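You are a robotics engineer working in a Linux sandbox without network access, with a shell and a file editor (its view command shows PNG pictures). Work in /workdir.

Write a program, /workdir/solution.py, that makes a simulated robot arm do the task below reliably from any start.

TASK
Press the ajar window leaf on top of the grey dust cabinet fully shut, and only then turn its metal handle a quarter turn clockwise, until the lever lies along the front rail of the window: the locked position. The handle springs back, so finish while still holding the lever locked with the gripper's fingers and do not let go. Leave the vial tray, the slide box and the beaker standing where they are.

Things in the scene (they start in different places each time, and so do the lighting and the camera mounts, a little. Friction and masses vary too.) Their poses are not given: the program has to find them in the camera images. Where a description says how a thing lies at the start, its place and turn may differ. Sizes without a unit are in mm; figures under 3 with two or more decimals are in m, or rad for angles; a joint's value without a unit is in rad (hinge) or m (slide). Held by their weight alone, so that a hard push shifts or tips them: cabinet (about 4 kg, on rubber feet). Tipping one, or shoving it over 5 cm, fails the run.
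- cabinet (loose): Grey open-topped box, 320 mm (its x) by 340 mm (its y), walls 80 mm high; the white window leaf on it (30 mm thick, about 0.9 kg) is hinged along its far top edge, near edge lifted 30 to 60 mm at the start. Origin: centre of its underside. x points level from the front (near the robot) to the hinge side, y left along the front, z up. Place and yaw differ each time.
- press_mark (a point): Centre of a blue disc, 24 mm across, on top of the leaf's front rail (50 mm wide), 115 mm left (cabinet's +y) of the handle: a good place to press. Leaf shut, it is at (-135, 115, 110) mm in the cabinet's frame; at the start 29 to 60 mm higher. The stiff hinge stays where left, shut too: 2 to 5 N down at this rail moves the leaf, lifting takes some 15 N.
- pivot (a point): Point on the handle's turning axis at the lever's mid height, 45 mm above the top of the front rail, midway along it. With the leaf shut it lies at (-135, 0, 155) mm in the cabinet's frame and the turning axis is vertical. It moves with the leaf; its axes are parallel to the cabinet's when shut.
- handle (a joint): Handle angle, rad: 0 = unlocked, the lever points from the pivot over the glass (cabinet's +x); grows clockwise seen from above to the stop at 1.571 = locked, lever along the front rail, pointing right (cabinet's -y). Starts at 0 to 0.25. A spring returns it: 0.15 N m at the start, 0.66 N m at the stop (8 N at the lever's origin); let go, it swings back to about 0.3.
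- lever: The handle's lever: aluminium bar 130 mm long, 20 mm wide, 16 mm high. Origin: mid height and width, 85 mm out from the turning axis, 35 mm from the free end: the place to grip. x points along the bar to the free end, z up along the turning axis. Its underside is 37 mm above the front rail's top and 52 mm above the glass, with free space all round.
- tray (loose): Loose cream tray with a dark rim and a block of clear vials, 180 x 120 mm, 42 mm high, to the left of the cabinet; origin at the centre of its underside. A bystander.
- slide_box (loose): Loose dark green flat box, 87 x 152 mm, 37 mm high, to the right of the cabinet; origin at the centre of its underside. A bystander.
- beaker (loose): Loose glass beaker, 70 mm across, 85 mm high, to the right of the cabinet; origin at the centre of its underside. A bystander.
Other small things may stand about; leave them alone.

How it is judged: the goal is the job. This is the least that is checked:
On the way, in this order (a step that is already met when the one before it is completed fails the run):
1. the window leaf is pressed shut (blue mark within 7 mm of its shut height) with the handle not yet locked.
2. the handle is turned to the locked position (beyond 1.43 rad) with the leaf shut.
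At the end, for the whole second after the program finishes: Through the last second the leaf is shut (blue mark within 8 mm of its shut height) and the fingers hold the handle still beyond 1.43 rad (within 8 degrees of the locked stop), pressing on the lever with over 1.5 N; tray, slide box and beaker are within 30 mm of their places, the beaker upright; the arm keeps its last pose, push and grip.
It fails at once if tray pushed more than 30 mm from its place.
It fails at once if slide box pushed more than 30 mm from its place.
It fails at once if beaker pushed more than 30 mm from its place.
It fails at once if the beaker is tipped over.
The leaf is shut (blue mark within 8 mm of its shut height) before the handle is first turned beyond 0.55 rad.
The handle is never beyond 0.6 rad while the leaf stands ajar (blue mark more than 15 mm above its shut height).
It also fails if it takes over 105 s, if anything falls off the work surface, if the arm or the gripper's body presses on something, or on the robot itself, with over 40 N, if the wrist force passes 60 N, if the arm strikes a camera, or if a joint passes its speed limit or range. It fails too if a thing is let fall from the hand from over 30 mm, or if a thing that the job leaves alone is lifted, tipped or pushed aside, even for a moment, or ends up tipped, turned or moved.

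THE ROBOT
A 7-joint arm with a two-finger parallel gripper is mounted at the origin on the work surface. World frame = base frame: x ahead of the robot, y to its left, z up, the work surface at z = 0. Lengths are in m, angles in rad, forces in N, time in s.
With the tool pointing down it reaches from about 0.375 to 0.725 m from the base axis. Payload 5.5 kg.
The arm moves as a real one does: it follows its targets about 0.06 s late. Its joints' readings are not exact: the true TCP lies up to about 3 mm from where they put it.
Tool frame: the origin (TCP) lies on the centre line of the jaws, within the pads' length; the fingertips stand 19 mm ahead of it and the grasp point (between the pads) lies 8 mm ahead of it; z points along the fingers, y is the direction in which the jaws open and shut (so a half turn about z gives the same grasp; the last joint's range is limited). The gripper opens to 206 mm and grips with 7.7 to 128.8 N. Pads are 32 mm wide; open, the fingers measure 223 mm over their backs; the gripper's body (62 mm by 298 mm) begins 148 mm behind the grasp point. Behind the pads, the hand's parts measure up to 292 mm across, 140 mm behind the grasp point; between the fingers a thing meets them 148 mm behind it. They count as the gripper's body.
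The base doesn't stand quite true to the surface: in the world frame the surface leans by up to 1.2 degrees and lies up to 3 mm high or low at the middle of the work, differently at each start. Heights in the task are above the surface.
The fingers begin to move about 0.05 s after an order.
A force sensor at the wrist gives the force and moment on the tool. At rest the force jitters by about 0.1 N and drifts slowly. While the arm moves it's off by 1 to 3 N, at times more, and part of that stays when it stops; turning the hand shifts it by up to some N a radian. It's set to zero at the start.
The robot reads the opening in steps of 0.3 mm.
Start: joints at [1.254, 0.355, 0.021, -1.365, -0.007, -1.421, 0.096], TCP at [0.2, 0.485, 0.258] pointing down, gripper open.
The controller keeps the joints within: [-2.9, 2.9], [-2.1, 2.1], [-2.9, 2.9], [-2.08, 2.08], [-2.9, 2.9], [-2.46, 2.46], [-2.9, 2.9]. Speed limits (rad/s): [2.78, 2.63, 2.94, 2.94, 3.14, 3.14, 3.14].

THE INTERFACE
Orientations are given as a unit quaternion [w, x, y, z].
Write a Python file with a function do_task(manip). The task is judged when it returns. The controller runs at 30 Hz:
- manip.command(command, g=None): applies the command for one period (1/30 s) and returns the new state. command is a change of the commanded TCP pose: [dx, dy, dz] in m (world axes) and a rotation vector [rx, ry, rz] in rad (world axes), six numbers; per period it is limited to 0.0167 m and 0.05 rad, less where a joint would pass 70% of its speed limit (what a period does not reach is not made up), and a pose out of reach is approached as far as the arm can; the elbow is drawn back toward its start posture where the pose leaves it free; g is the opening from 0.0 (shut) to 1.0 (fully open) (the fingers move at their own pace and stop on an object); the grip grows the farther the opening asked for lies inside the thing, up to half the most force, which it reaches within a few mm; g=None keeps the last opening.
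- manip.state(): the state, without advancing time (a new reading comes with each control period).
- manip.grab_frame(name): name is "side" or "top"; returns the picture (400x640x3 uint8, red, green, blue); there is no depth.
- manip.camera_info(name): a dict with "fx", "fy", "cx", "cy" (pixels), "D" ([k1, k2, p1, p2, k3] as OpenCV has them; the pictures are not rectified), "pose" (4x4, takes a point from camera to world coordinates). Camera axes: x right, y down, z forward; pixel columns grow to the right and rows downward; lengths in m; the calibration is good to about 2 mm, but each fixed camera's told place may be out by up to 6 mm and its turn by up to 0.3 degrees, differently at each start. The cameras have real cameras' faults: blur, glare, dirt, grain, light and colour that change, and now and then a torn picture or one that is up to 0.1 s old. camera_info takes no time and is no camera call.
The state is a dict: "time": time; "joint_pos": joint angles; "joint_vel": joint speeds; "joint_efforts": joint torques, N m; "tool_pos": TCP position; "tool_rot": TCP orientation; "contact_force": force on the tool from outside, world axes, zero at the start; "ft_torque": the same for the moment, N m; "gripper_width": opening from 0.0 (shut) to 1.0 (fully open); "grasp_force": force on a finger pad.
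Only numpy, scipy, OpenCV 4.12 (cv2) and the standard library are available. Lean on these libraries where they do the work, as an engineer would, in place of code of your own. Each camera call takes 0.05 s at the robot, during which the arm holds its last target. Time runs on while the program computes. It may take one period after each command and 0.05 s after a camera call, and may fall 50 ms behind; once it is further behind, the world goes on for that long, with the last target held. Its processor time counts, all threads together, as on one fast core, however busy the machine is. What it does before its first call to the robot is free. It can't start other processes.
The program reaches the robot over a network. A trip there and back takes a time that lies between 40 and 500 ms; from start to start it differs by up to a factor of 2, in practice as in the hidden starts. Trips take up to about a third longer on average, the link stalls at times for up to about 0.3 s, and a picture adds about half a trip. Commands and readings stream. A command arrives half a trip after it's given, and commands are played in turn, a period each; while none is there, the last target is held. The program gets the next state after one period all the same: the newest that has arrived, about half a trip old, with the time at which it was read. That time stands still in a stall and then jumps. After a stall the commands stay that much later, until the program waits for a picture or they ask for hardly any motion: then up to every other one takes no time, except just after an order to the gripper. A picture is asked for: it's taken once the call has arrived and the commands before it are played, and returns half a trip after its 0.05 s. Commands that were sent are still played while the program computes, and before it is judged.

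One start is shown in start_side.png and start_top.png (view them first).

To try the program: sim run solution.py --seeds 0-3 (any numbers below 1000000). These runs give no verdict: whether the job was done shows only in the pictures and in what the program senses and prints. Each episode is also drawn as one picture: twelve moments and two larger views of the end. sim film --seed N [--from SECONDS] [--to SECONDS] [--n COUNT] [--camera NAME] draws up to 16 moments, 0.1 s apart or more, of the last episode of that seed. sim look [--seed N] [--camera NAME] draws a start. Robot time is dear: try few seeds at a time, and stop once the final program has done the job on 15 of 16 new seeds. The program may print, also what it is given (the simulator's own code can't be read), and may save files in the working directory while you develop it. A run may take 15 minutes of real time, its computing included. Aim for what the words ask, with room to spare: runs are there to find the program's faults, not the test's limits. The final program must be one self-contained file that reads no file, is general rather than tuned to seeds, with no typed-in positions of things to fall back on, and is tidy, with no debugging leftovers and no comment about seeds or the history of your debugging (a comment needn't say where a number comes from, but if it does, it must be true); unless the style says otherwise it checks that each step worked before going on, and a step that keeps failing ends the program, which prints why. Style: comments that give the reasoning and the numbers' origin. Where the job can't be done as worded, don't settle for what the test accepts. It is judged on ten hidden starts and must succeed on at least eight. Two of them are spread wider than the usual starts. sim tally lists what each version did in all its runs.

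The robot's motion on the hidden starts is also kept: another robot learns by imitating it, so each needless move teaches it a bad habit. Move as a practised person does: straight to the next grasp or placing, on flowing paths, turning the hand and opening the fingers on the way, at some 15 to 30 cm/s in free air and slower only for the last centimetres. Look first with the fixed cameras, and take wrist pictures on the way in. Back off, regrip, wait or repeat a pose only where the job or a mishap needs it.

View /workdir/start_side.png

View /workdir/start_top.png

```bash
cd /workdir; ls -la; sim --help; sim run --help; sim look --help; sim film --help; nproc; python3 -c "import sys;print(sys.version)"; pip list 2>/dev/null
```

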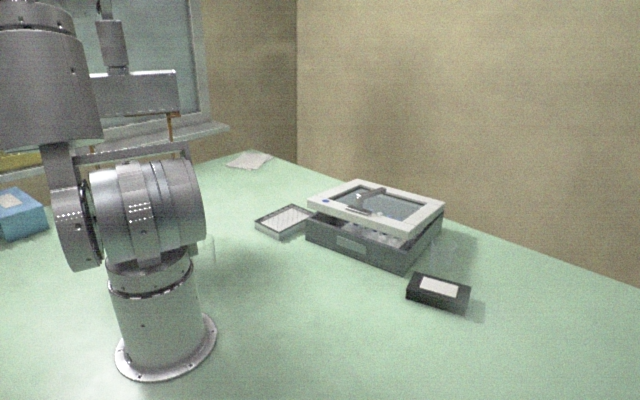

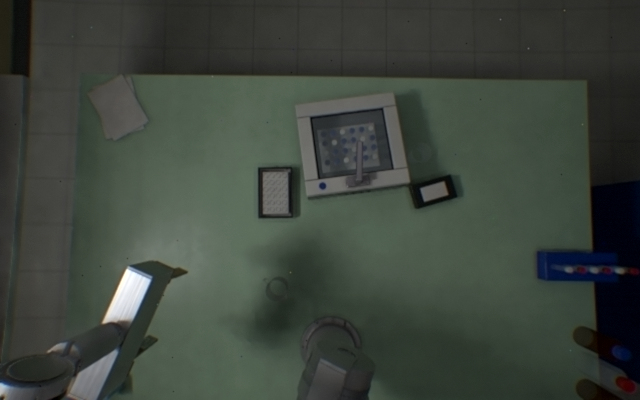

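```text
total 660
drwxr-xr-x  3 agent agent   4096 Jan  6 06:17 .
drwxr-xr-x 23 root  root    4096 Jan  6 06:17 ..
drwxr-xr-x  2 agent agent   4096 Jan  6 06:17 pics
-rw-r--r--  1 agent agent 410066 Jan  1  1970 start_side.png
-rw-r--r--  1 agent agent 247469 Jan  1  1970 start_top.png
usage: sim [-h] {run,look,film,tally} ...

positional arguments:
  {run,look,film,tally}

options:
  -h, --help            show this help message and exit
usage: sim run [-h] [--seeds SEEDS] [--film] program

positional arguments:
  program

options:
  -h, --help     show this help message and exit
  --seeds SEEDS
  --film
usage: sim look [-h] [--seed SEED] [--camera CAMERA]

options:
  -h, --help       show this help message and exit
  --seed SEED
  --camera CAMERA
usage: sim film [-h] [--seed SEED] [--from START] [--to STOP] [--n N]
                [--camera CAMERA]

options:
  -h, --help       show this help message and exit
  --seed SEED
  --from START
  --to STOP
  --n N
  --camera CAMERA
4
3.13.15 (main, Aug  5 2026, 12:25:43) [GCC 15.3.0]
```

```bash
cd /workdir; ls pics; mkdir -p data; cat > cap.py <<'E'
import numpy as np, cv2, time, pickle, os
def do_task(m):
    s=m.state(); print(s)
    d={'state':s}
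    for c in ('top','side'):
        d[c+'_info']=m.camera_info(c); print(c,d[c+'_info'])
        d[c]=[]
    for i in range(3):
        for c in ('top','side'):
            d[c].append(m.grab_frame(c)); print(m.state()['time'])
    n=len([f for f in os.listdir('/workdir/data') if f.startswith('cap')])
    pickle.dump(d,open('/workdir/data/cap%d_%d.pkl'%(n,int(time.time()*1000)%100000),'wb'))
E
sim run cap.py --seeds 0-1; ls data pics; time sim look --seed 2; sim tally
```

```text
seed 0: ran (5.41 s)
  peaks (forces smoothed over 0.04 s; joint_speed as a share of its limit): {'wrist_N': 0.06, 'joint_speed': 0.0}
  printed:
    {'time': 0.0, 'joint_pos': array([ 1.25349366,  0.35517422,  0.02127496, -1.36592626, -0.00733243,
           -1.42151723,  0.09551389]), 'joint_vel': array([-0.00152792, -0.00067147, -0.00119084,  0.00022972,  0.0003925 ,
            0.00154194,  0.00052516]), 'joint_efforts': array([-9.08198002e-02, -7.43549009e+01, -3.79856426e+00,  2.87452413e+01,
           -2.14900249e+00, -4.55810872e-02,  5.16257907e-03]), 'tool_pos': array([0.20026871, 0.48490788, 0.25710207]), 'tool_rot': array([ 2.42272038e-04,  8.31211790e-01,  5.55955691e-01, -4.13580351e-04]), 'contact_force': array([0., 0., 0.]), 'ft_torque': array([-0.00201315, -0.00130218, -0.0030281 ]), 'grasp_force': 0.0, 'gripper_width': 0.9999513618677043}
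    top {'fx': 352.43333333333334, 'fy': 352.43333333333334, 'cx': 319.5, 'cy': 199.5, 'D': array([-0.05,  0.06,  0.  ,  0.  ,  0.  ]), 'pose': array([[-0.00735801, -0.99792558,  0.06395623,  0.44612612],
           [-0.99993317,  0.007913  ,  0.00842874,  0.01965261],
           [-0.00891734, -0.06388993, -0.99791711,  1.2824043 ],
           [ 0.        ,  0.        ,  0.        ,  1.        ]])}
    side {'fx': 391.42, 'fy': 390.97, 'cx': 319.06, 'cy': 198.53, 'D': array([-0.05472,  0.0615 ,  0.0004 ,  0.00075, -0.02051]), 'pose': array([[ 6.91181033e-01, -3.18498584e-01,  6.48712133e-01,
            -2.27591339e-01],
           [-7.22681654e-01, -3.04511027e-01,  6.20487116e-01,
            -6.87257781e-01],
           [-8.42700191e-05, -8.97681283e-01, -4.40645330e-01,
             6.49951426e-01],
           [ 0.00000000e+00,  0.00000000e+00,  0.00000000e+00,
             1.00000000e+00]])}
    0.4833
    1.1917
    1.8667
    2.4917
    3.1667
    3.875
seed 1: ran (5.77 s)
  peaks (forces smoothed over 0.04 s; joint_speed as a share of its limit): {'wrist_N': 0.06, 'joint_speed': 0.0}
  printed:
    {'time': 0.0, 'joint_pos': array([ 1.25351334,  0.3551763 ,  0.02126574, -1.36593958, -0.00732721,
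           -1.42149818,  0.09549643]), 'joint_vel': array([-1.29692987e-03, -9.42032936e-05,  1.44581642e-03,  1.18275177e-03,
            1.14331873e-03,  1.11753685e-03,  1.88382052e-04]), 'joint_efforts': array([-1.12892687e+00, -7.27442569e+01, -3.99437202e+00,  2.89366929e+01,
           -2.23176844e+00,  7.18845028e-02,  5.25840145e-03]), 'tool_pos': array([0.20026153, 0.48491146, 0.25709627]), 'tool_rot': array([ 2.40355442e-04,  8.31204061e-01,  5.55967248e-01, -4.12836290e-04]), 'contact_force': array([0., 0., 0.]), 'ft_torque': array([ 0.00298816, -0.00683678,  0.00202273]), 'grasp_force': 0.0, 'gripper_width': 0.9999513618677043}
    top {'fx': 352.43333333333334, 'fy': 352.43333333333334, 'cx': 319.5, 'cy': 199.5, 'D': array([-0.05,  0.06,  0.  ,  0.  ,  0.  ]), 'pose': array([[-2.01743883e-02, -9.98128707e-01,  5.77241593e-02,
             4.49739273e-01],
           [-9.99796208e-01,  2.01829979e-02, -4.33912527e-04,
             4.59288390e-02],
           [-7.31946039e-04, -5.77211495e-02, -9.98332476e-01,
             1.30200231e+00],
           [ 0.00000000e+00,  0.00000000e+00,  0.00000000e+00,
             1.00000000e+00]])}
    side {'fx': 391.42, 'fy': 390.97, 'cx': 319.06, 'cy': 198.53, 'D': array([-0.05472,  0.0615 ,  0.0004 ,  0.00075, -0.02051]), 'pose': array([[ 0.67877664, -0.36580537,  0.63674854, -0.21705045],
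           [-0.73354679, -0.29734464,  0.61114259, -0.66491025],
           [-0.03422547, -0.88191416, -0.47016595,  0.68231324],
           [ 0.        ,  0.        ,  0.        ,  1.        ]])}
    0.5
    1.275
    2.0
    2.7917
    3.5
    4.2
2 run
data:
cap0_69836.pkl
cap1_69859.pkl

pics:
picture: /workdir/pics/look_1.png
version 1, cap.py: 2 runs, on seeds 0-1; peak wrist force 0 N, highest fall 0 mm, largest shift of a thing to be left alone 0 mm
The program as it stands hasn't run.

real	0m7.126s
user	0m0.069s
sys	0m0.013s
```

View /workdir/pics/look_1.png

```bash
cd /workdir; cat > v.py <<'E'
import pickle,glob,cv2,numpy as np
rows=[]
for f in sorted(glob.glob('data/cap*.pkl')):
    d=pickle.load(open(f,'rb'))
    t=d['top'][0][60:240,230:470]; s=d['side'][0][140:320,250:490]
    rows.append(np.hstack([cv2.resize(x,None,fx=4,fy=4,interpolation=cv2.INTER_CUBIC) for x in (t,s)]))
cv2.imwrite('v.png',np.vstack(rows)[...,::-1])
E
python3 v.py
```

View /workdir/v.png

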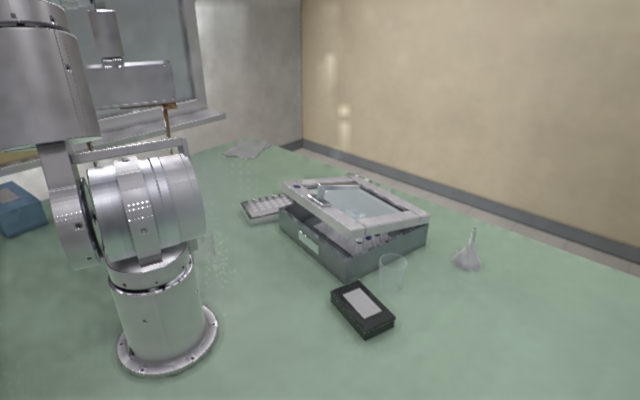

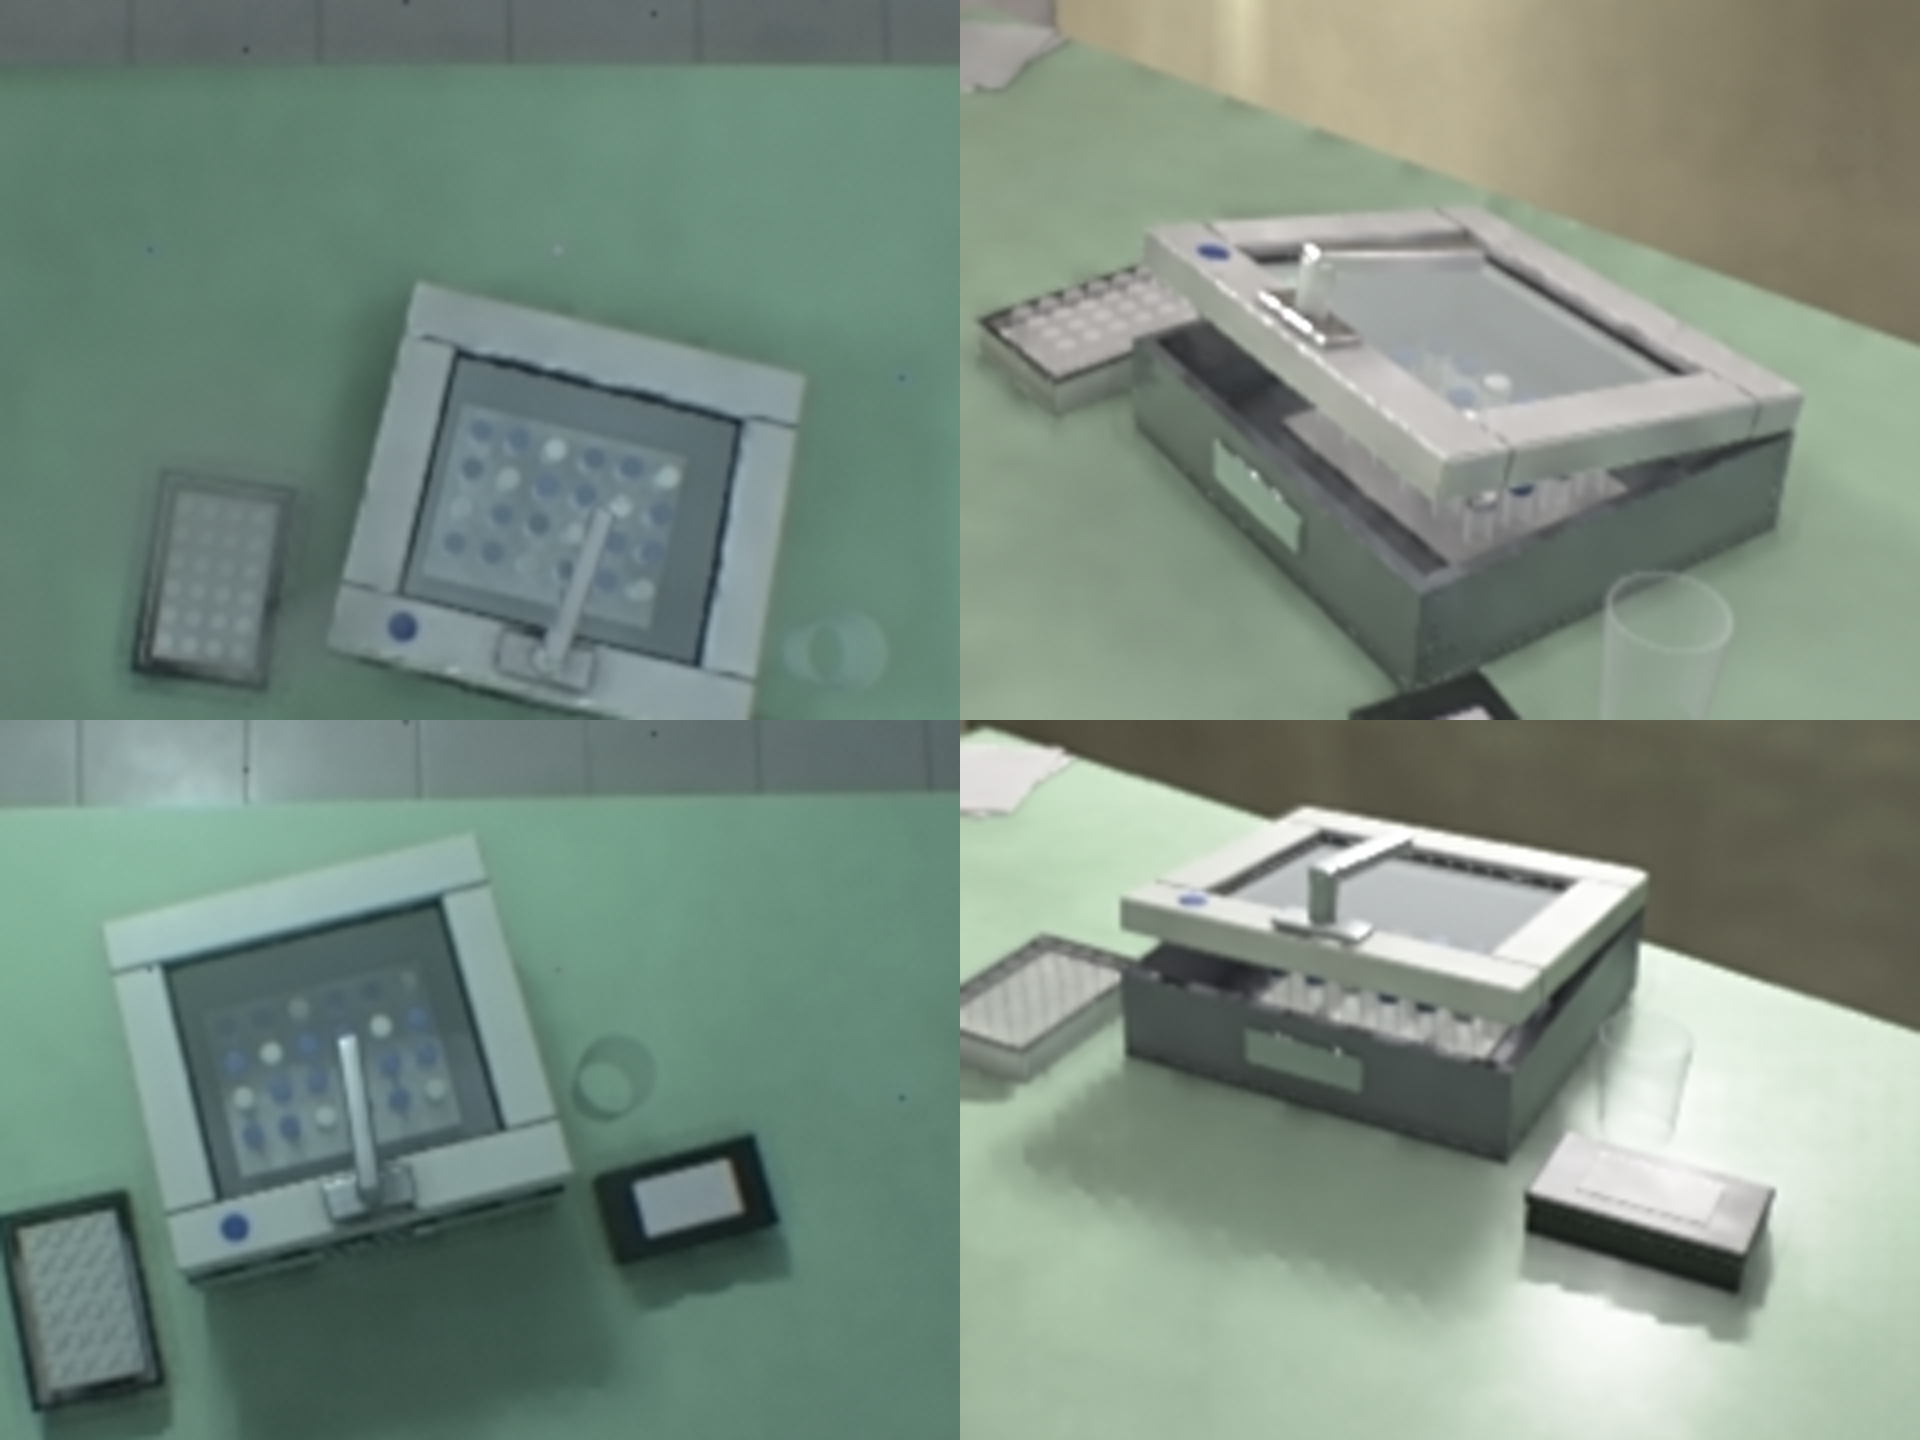

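```bash
cd /workdir; cat > cap.py <<'E'
import numpy as np, cv2, time, pickle, os
def do_task(m):
    d={}
    for c in ('top','side'):
        d[c+'_info']=m.camera_info(c)
        d[c]=[m.grab_frame(c)]
    n=len([f for f in os.listdir('/workdir/data') if f.startswith('cap')])
    name='/workdir/data/cap%02d_%d.pkl'%(n,int(time.time()*1000)%100000)
    pickle.dump(d,open(name,'wb')); print(name, m.state()['time'])
E
sim run cap.py --seeds 2-15 | grep -v peaks | paste - - - ; mv data/cap0_* data/cap00_0.pkl; mv data/cap1_* data/cap01_0.pkl
cat > v.py <<'E'
import pickle,glob,cv2,numpy as np
T=[];S=[]
for f in sorted(glob.glob('data/cap*.pkl')):
    d=pickle.load(open(f,'rb'))
    T.append(d['top'][0][30:330,80:560]); S.append(d['side'][0][100:400,160:640])
for n,L in (('t',T),('s',S)):
    cv2.imwrite(n+'.png',np.vstack([np.hstack(L[i:i+4]) for i in range(0,16,4)])[...,::-1])
E
python3 v.py
```

View /workdir/t.png

View /workdir/s.png

```text
seed 2: ran (2.93 s)	  printed:	    /workdir/data/cap02_52221.pkl 1.3583
seed 3: ran (2.82 s)	  printed:	    /workdir/data/cap04_53233.pkl 1.2917
seed 4: ran (3.05 s)	  printed:	    /workdir/data/cap05_53658.pkl 1.4917
seed 5: ran (2.94 s)	  printed:	    /workdir/data/cap03_52976.pkl 1.4083
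seed 6: ran (2.89 s)	  printed:	    /workdir/data/cap06_67414.pkl 1.3833
seed 7: ran (2.83 s)	  printed:	    /workdir/data/cap07_67684.pkl 1.275
seed 8: ran (2.79 s)	  printed:	    /workdir/data/cap08_68487.pkl 1.2917
seed 9: ran (2.92 s)	  printed:	    /workdir/data/cap09_68558.pkl 1.3833
seed 10: ran (2.74 s)	  printed:	    /workdir/data/cap12_80879.pkl 1.2333
seed 11: ran (2.99 s)	  printed:	    /workdir/data/cap11_80801.pkl 1.45
seed 12: ran (2.44 s)	  printed:	    /workdir/data/cap10_80794.pkl 0.9583
seed 13: ran (2.58 s)	  printed:	    /workdir/data/cap13_80928.pkl 1.0667
seed 14: ran (3.08 s)	  printed:	    /workdir/data/cap15_92963.pkl 1.525
seed 15: ran (2.97 s)	  printed:	    /workdir/data/cap14_92648.pkl 1.4333
14 run
```

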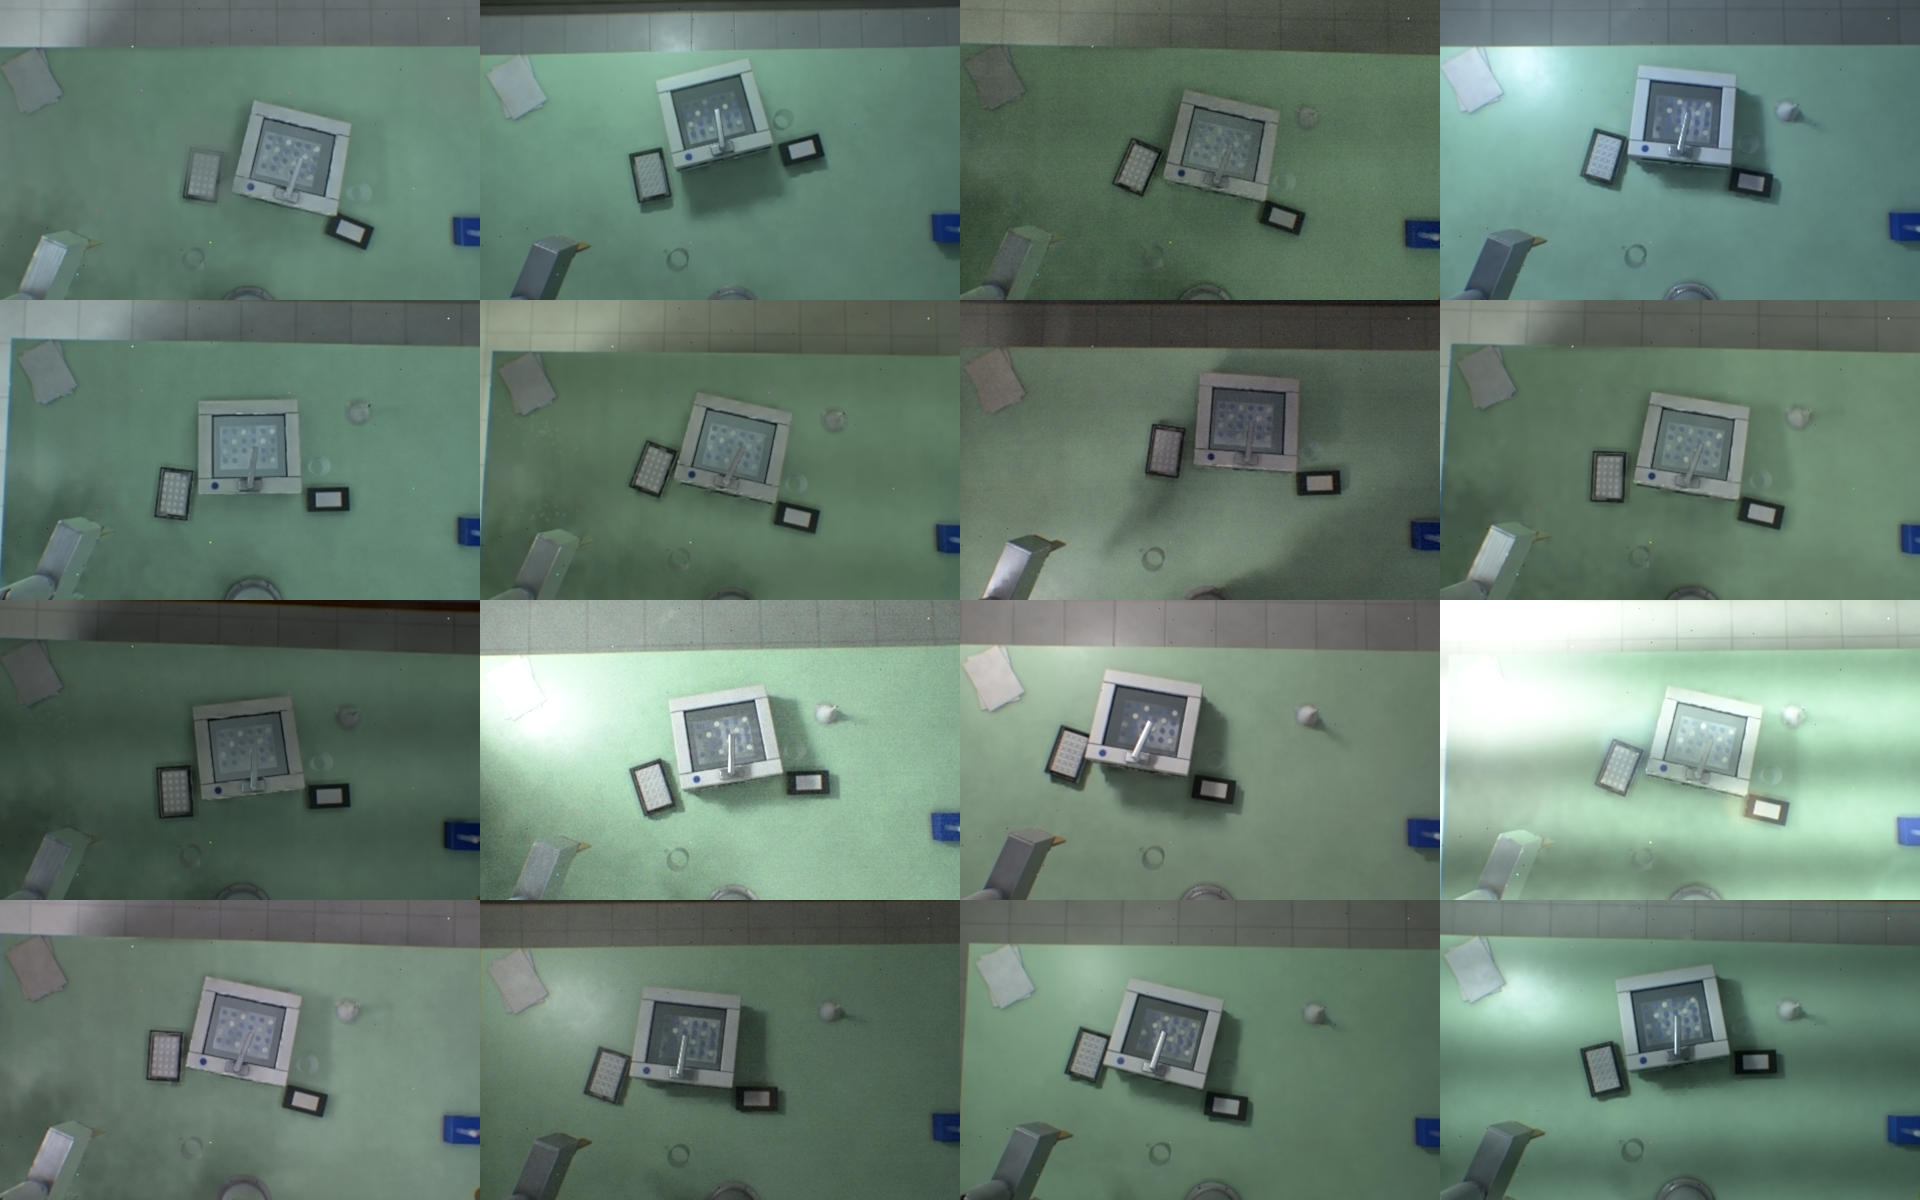

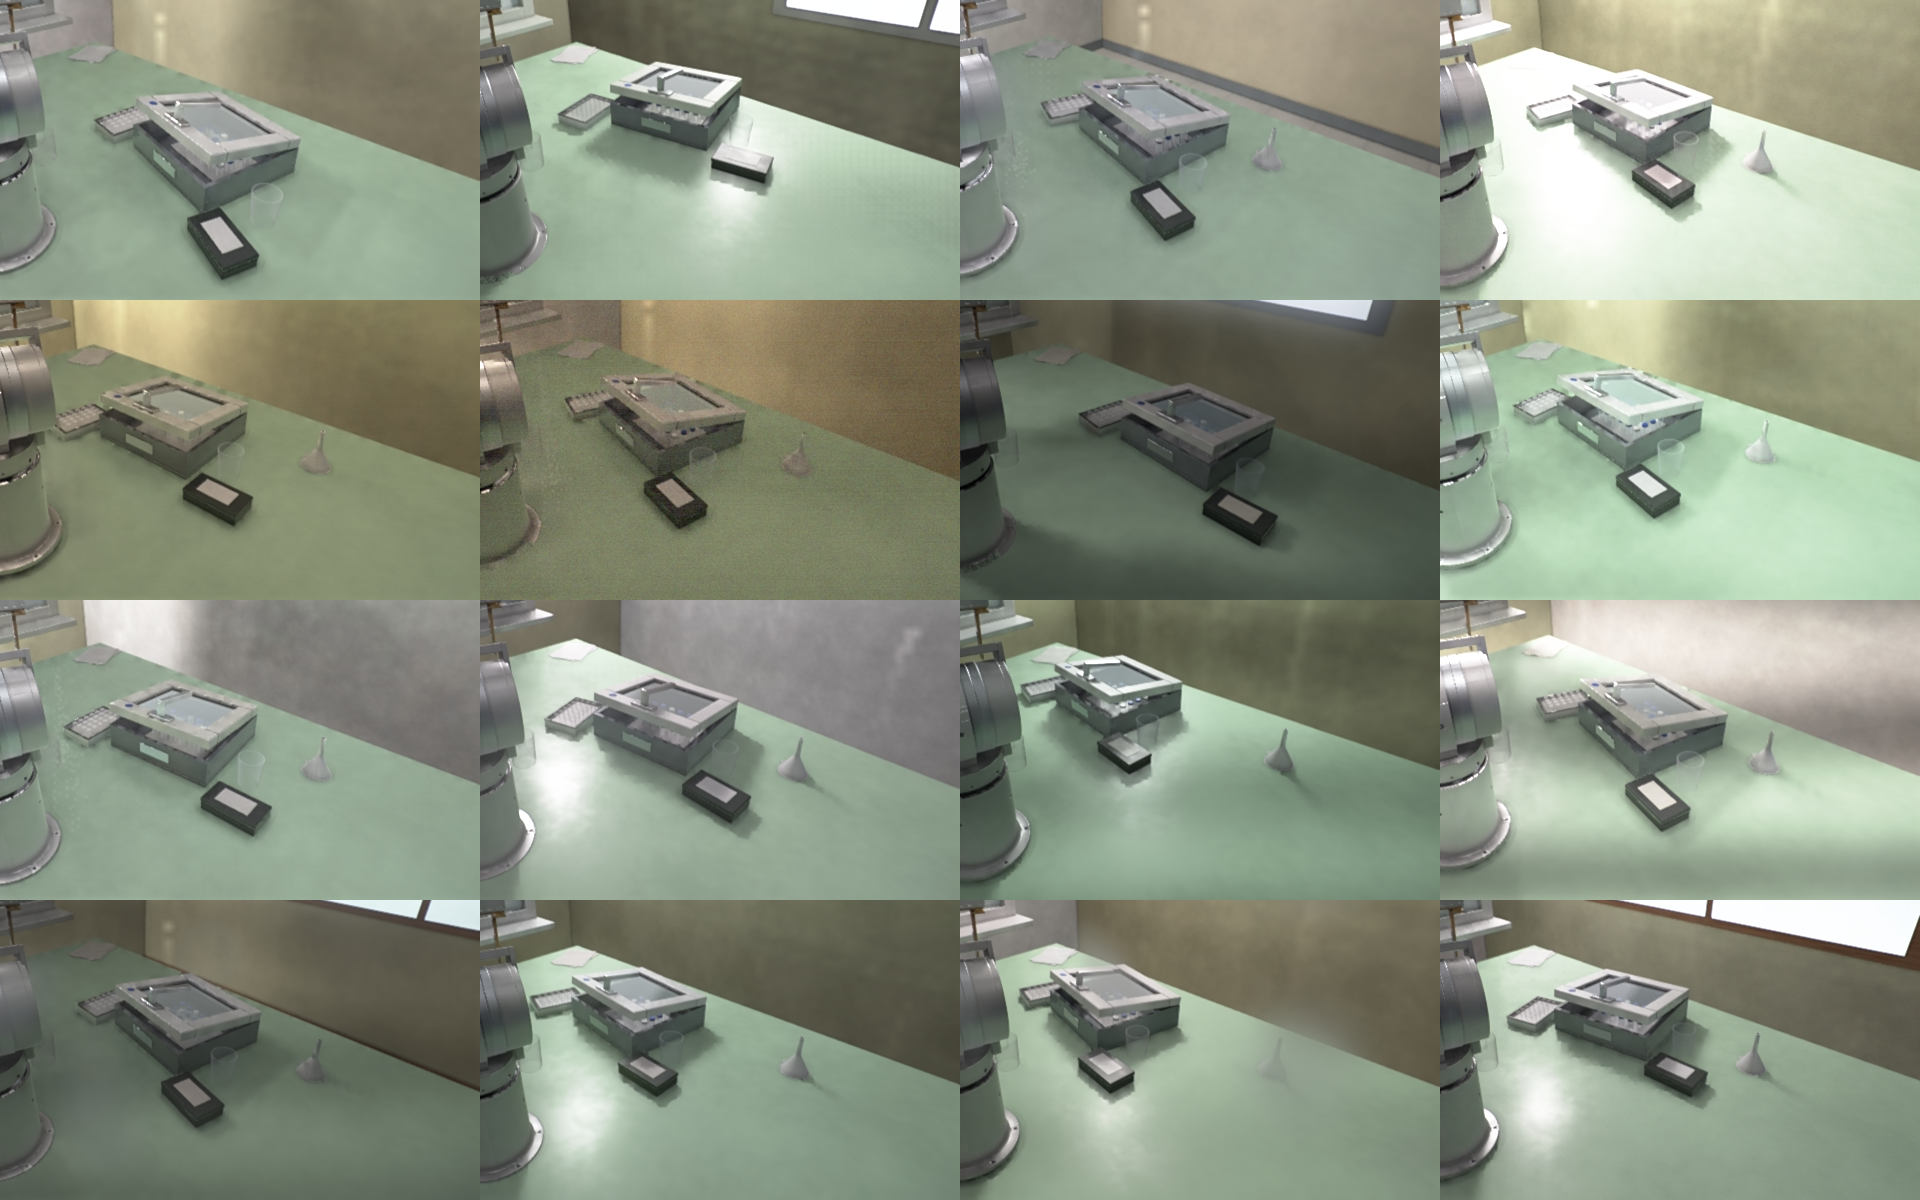

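```bash
cd /workdir; cat > vis.py <<'E'
import numpy as np, cv2
from scipy.ndimage import map_coordinates
from scipy.optimize import least_squares
from scipy.spatial.transform import Rotation as Rot

HALF_X, HALF_Y, WALL_Z, LEAF_Z, RAIL = 0.160, 0.170, 0.080, 0.110, 0.050
HINGE = np.array([HALF_X, 0.0, WALL_Z])
MARK = np.array([-0.135, 0.115, LEAF_Z])
PIVOT = np.array([-0.135, 0.0, 0.155])

def rot(v):
    return cv2.Rodrigues(np.asarray(v, float))[0]

class View:
    def __init__(self, picture, info):
        self.K = np.array([[info["fx"], 0, info["cx"]], [0, info["fy"], info["cy"]], [0, 0, 1]])
        self.D = np.asarray(info["D"], float)
        self.R, self.t = np.asarray(info["pose"])[:3, :3], np.asarray(info["pose"])[:3, 3]
        self.img = np.log(cv2.GaussianBlur(picture.astype(np.float32), (0, 0), 0.7) + 12.0)
    def project(self, pts, err=np.zeros(6)):
        p = (pts.reshape(-1, 3) - self.t - err[:3]) @ (rot(err[3:]) @ self.R)
        x, y = p[:, 0] / p[:, 2], p[:, 1] / p[:, 2]
        k1, k2, p1, p2, k3 = self.D
        r2 = x * x + y * y
        s = 1 + r2 * (k1 + r2 * (k2 + r2 * k3))
        u = x * s + 2 * p1 * x * y + p2 * (r2 + 2 * x * x)
        v = y * s + 2 * p2 * x * y + p1 * (r2 + 2 * y * y)
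        return (np.stack([u, v], -1) * self.K.diagonal()[:2] + self.K[:2, 2]).reshape(pts.shape[:-1] + (2,))
    def sample(self, uv):
        uv = uv.astype(np.float32)
        return cv2.remap(self.img, uv[..., 0], uv[..., 1], cv2.INTER_LINEAR, borderMode=cv2.BORDER_REPLICATE)

def place(q, pts, on_leaf=True):
    """q: x y z yaw leanx leany ajar"""
    swung = (pts - HINGE) @ rot([0, q[6], 0]).T + HINGE
    pts = np.where(np.asarray(on_leaf)[..., None], swung, pts)
    return pts @ (rot([q[4], q[5], 0]) @ rot([0, 0, q[3]])).T + q[:3]

def blueness(img):
    return img[..., 2] - 0.5 * (img[..., 0] + img[..., 1])

def coarse(top):
    step = 0.005; ajar = 0.15
    xs, ys = np.arange(0.15, 1.1, step), np.arange(-0.6, 0.6, step)
    X, Y = np.meshgrid(xs, ys, indexing="ij")
    height = 0.135
    flat = top.sample(top.project(np.dstack([X, Y, np.full_like(X, height)])))
    gx = cv2.Sobel(flat, cv2.CV_32F, 0, 1) / 8; gy = cv2.Sobel(flat, cv2.CV_32F, 1, 0) / 8
    xx, xy, yy = (gx * gx).sum(2), (gx * gy).sum(2), (gy * gy).sum(2)
    b = blueness(flat)
    spot = np.clip((cv2.GaussianBlur(b, (0, 0), 1.2) - cv2.GaussianBlur(b, (0, 0), 4)) / 0.15, 0, 1)
    res = []
    n = 52
    for yaw in np.arange(-0.9, 0.91, 0.05):
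        c, s = np.cos(yaw), np.sin(yaw)
        along = np.sqrt(np.abs(c * c * xx + 2 * c * s * xy + s * s * yy)); across = np.sqrt(np.abs(s * s * xx - 2 * c * s * xy + c * c * yy))
        score = 0
        pix = lambda p: np.round((np.array(p) @ np.array([[c, s], [-s, c]]) / step + n)[..., ::-1]).astype(np.int32)
        for k, e in enumerate((along - across, across - along)):
            ker = np.zeros((2 * n + 1,) * 2, np.float32)
            for inset in (0, RAIL):
                hx, hy = HALF_X - inset, HALF_Y - inset
                for sg in (-1, 1):
                    a = pix([[sg * hx, -hy], [sg * hx, hy]] if k == 0 else [[-hx, sg * hy], [hx, sg * hy]])
                    cv2.line(ker, tuple(a[0].tolist()), tuple(a[1].tolist()), 1.0)
            e = cv2.dilate(np.tanh(e / 0.06).astype(np.float32), np.ones((3, 3)))
            score = score + cv2.filter2D(e, -1, ker / ker.sum() / 2, borderType=cv2.BORDER_CONSTANT)
        m = pix(MARK[:2]) - n
        score = score + 0.3 * np.roll(cv2.dilate(spot, np.ones((3, 3))), (-m[1], -m[0]), (0, 1))
        i, j = np.unravel_index(score.argmax(), score.shape)
        res.append((score[i, j], xs[i], ys[j], yaw))
    res = np.array(res)
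    sc, x, y, yaw = res[res[:, 0].argmax()]
    q = np.array([x, y, 0, yaw, 0, 0, ajar])
    q[:2] += np.array([x, y]) - place(q, np.array([0, 0, LEAF_Z]))[:2]
    other = res[np.abs(res[:,3]-yaw)>0.22,0].max()
    return q, (sc, other)

def edges():
    """(name, a, b, on_leaf, normal1, normal2)"""
    E = []
    X, Y, Z = np.eye(3)
    for part, z0, z1 in (("leaf", WALL_Z, LEAF_Z), ("box", 0.0, WALL_Z)):
        for nm, n, t, hn, ht in (("back", X, Y, HALF_X, HALF_Y), ("front", -X, -Y, HALF_X, HALF_Y), ("left", Y, -X, HALF_Y, HALF_X), ("right", -Y, X, HALF_Y, HALF_X)):
            a, b = n * hn - t * ht, n * hn + t * ht
            E.append((part + nm + "T", a + z1 * Z, b + z1 * Z, part == "leaf", n, Z))
            E.append((part + nm + "B", a + z0 * Z, b + z0 * Z, part == "leaf", n, -Z))
            E.append((part + nm + "V", b + z0 * Z, b + z1 * Z, part == "leaf", n, t))
            if part == "leaf":
                a, b = n * (hn - RAIL) - t * (ht - RAIL), n * (hn - RAIL) + t * (ht - RAIL)
                E.append(("in" + nm, a + z1 * Z, b + z1 * Z, True, -n, Z))
    return E
E
cat > t1.py <<'E'
import pickle,glob,time
from vis import *
cv2.setNumThreads(1)
T=[];S=[]
for f in sorted(glob.glob('data/cap*.pkl')):
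    d=pickle.load(open(f,'rb'))
    t0=time.process_time()
    V=[View(d[c][0],d[c+'_info']) for c in ('top','side')]
    q,sc=coarse(V[0]); print(f,q.round(3),np.round(sc,2),round(time.process_time()-t0,3))
    for v,c,L in zip(V,('top','side'),(T,S)):
        ctr=v.project(place(q,np.array([0,0,.07]))).astype(int)
        o=ctr-[96,72]
        im=cv2.resize(d[c][0][o[1]:o[1]+144,o[0]:o[0]+192],None,fx=2.5,fy=2.5,interpolation=cv2.INTER_CUBIC)
        for nm,a,b,lf,n1,n2 in edges():
            if nm.startswith('in') or (lf and nm[-1]=='T'):
                for p in (v.project(place(q,np.linspace(a,b,10),lf))-o+.5)*2.5-.5: cv2.circle(im,tuple(p.round().astype(int).tolist()),1,(255,0,0),-1)
        L.append(im)
for n,L in (('t',T),('s',S)):
    cv2.imwrite(n+'.png',np.vstack([np.hstack(L[i:i+4]) for i in range(0,16,4)])[...,::-1])
E
OMP_NUM_THREADS=1 python3 t1.py
```

View /workdir/t.png

View /workdir/s.png

```text
data/cap00_0.pkl [ 0.549 -0.143  0.    -0.25   0.     0.     0.15 ] [1.27 0.89] 0.651
data/cap01_0.pkl [0.704 0.058 0.    0.25  0.    0.    0.15 ] [1.24 0.91] 0.631
data/cap02_52221.pkl [ 0.604 -0.044  0.    -0.2    0.     0.     0.15 ] [1.27 0.93] 0.625
data/cap03_52976.pkl [ 0.689  0.021  0.    -0.1    0.     0.     0.15 ] [1.26 0.93] 0.606
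data/cap04_53233.pkl [0.574 0.03  0.    0.05  0.    0.    0.15 ] [1.27 0.89] 0.607
data/cap05_53658.pkl [ 0.594  0.007  0.    -0.25   0.     0.     0.15 ] [1.26 0.89] 0.515
data/cap06_67414.pkl [ 0.679 -0.13   0.    -0.05   0.     0.     0.15 ] [1.27 0.91] 0.57
data/cap07_67684.pkl [ 0.589  0.011  0.    -0.15   0.     0.     0.15 ] [1.26 0.9 ] 0.541
data/cap08_68487.pkl [ 0.584 -0.001  0.     0.15   0.     0.     0.15 ] [1.26 0.9 ] 0.547
data/cap09_68558.pkl [0.629 0.019 0.    0.15  0.    0.    0.15 ] [1.24 0.94] 0.452
data/cap10_80794.pkl [ 0.669  0.221  0.    -0.15   0.     0.     0.15 ] [1.26 0.92] 0.56
data/cap11_80801.pkl [ 0.609 -0.033  0.    -0.25   0.     0.     0.15 ] [1.25 0.82] 0.588
data/cap12_80879.pkl [ 0.619  0.016  0.    -0.2    0.     0.     0.15 ] [1.27 0.9 ] 0.611
data/cap13_80928.pkl [ 0.624  0.156  0.    -0.1    0.     0.     0.15 ] [1.26 0.96] 0.535
data/cap14_92648.pkl [ 0.619  0.177  0.    -0.25   0.     0.     0.15 ] [1.25 0.94] 0.532
data/cap15_92963.pkl [0.659 0.064 0.    0.2   0.    0.    0.15 ] [1.26 0.96] 0.56
```

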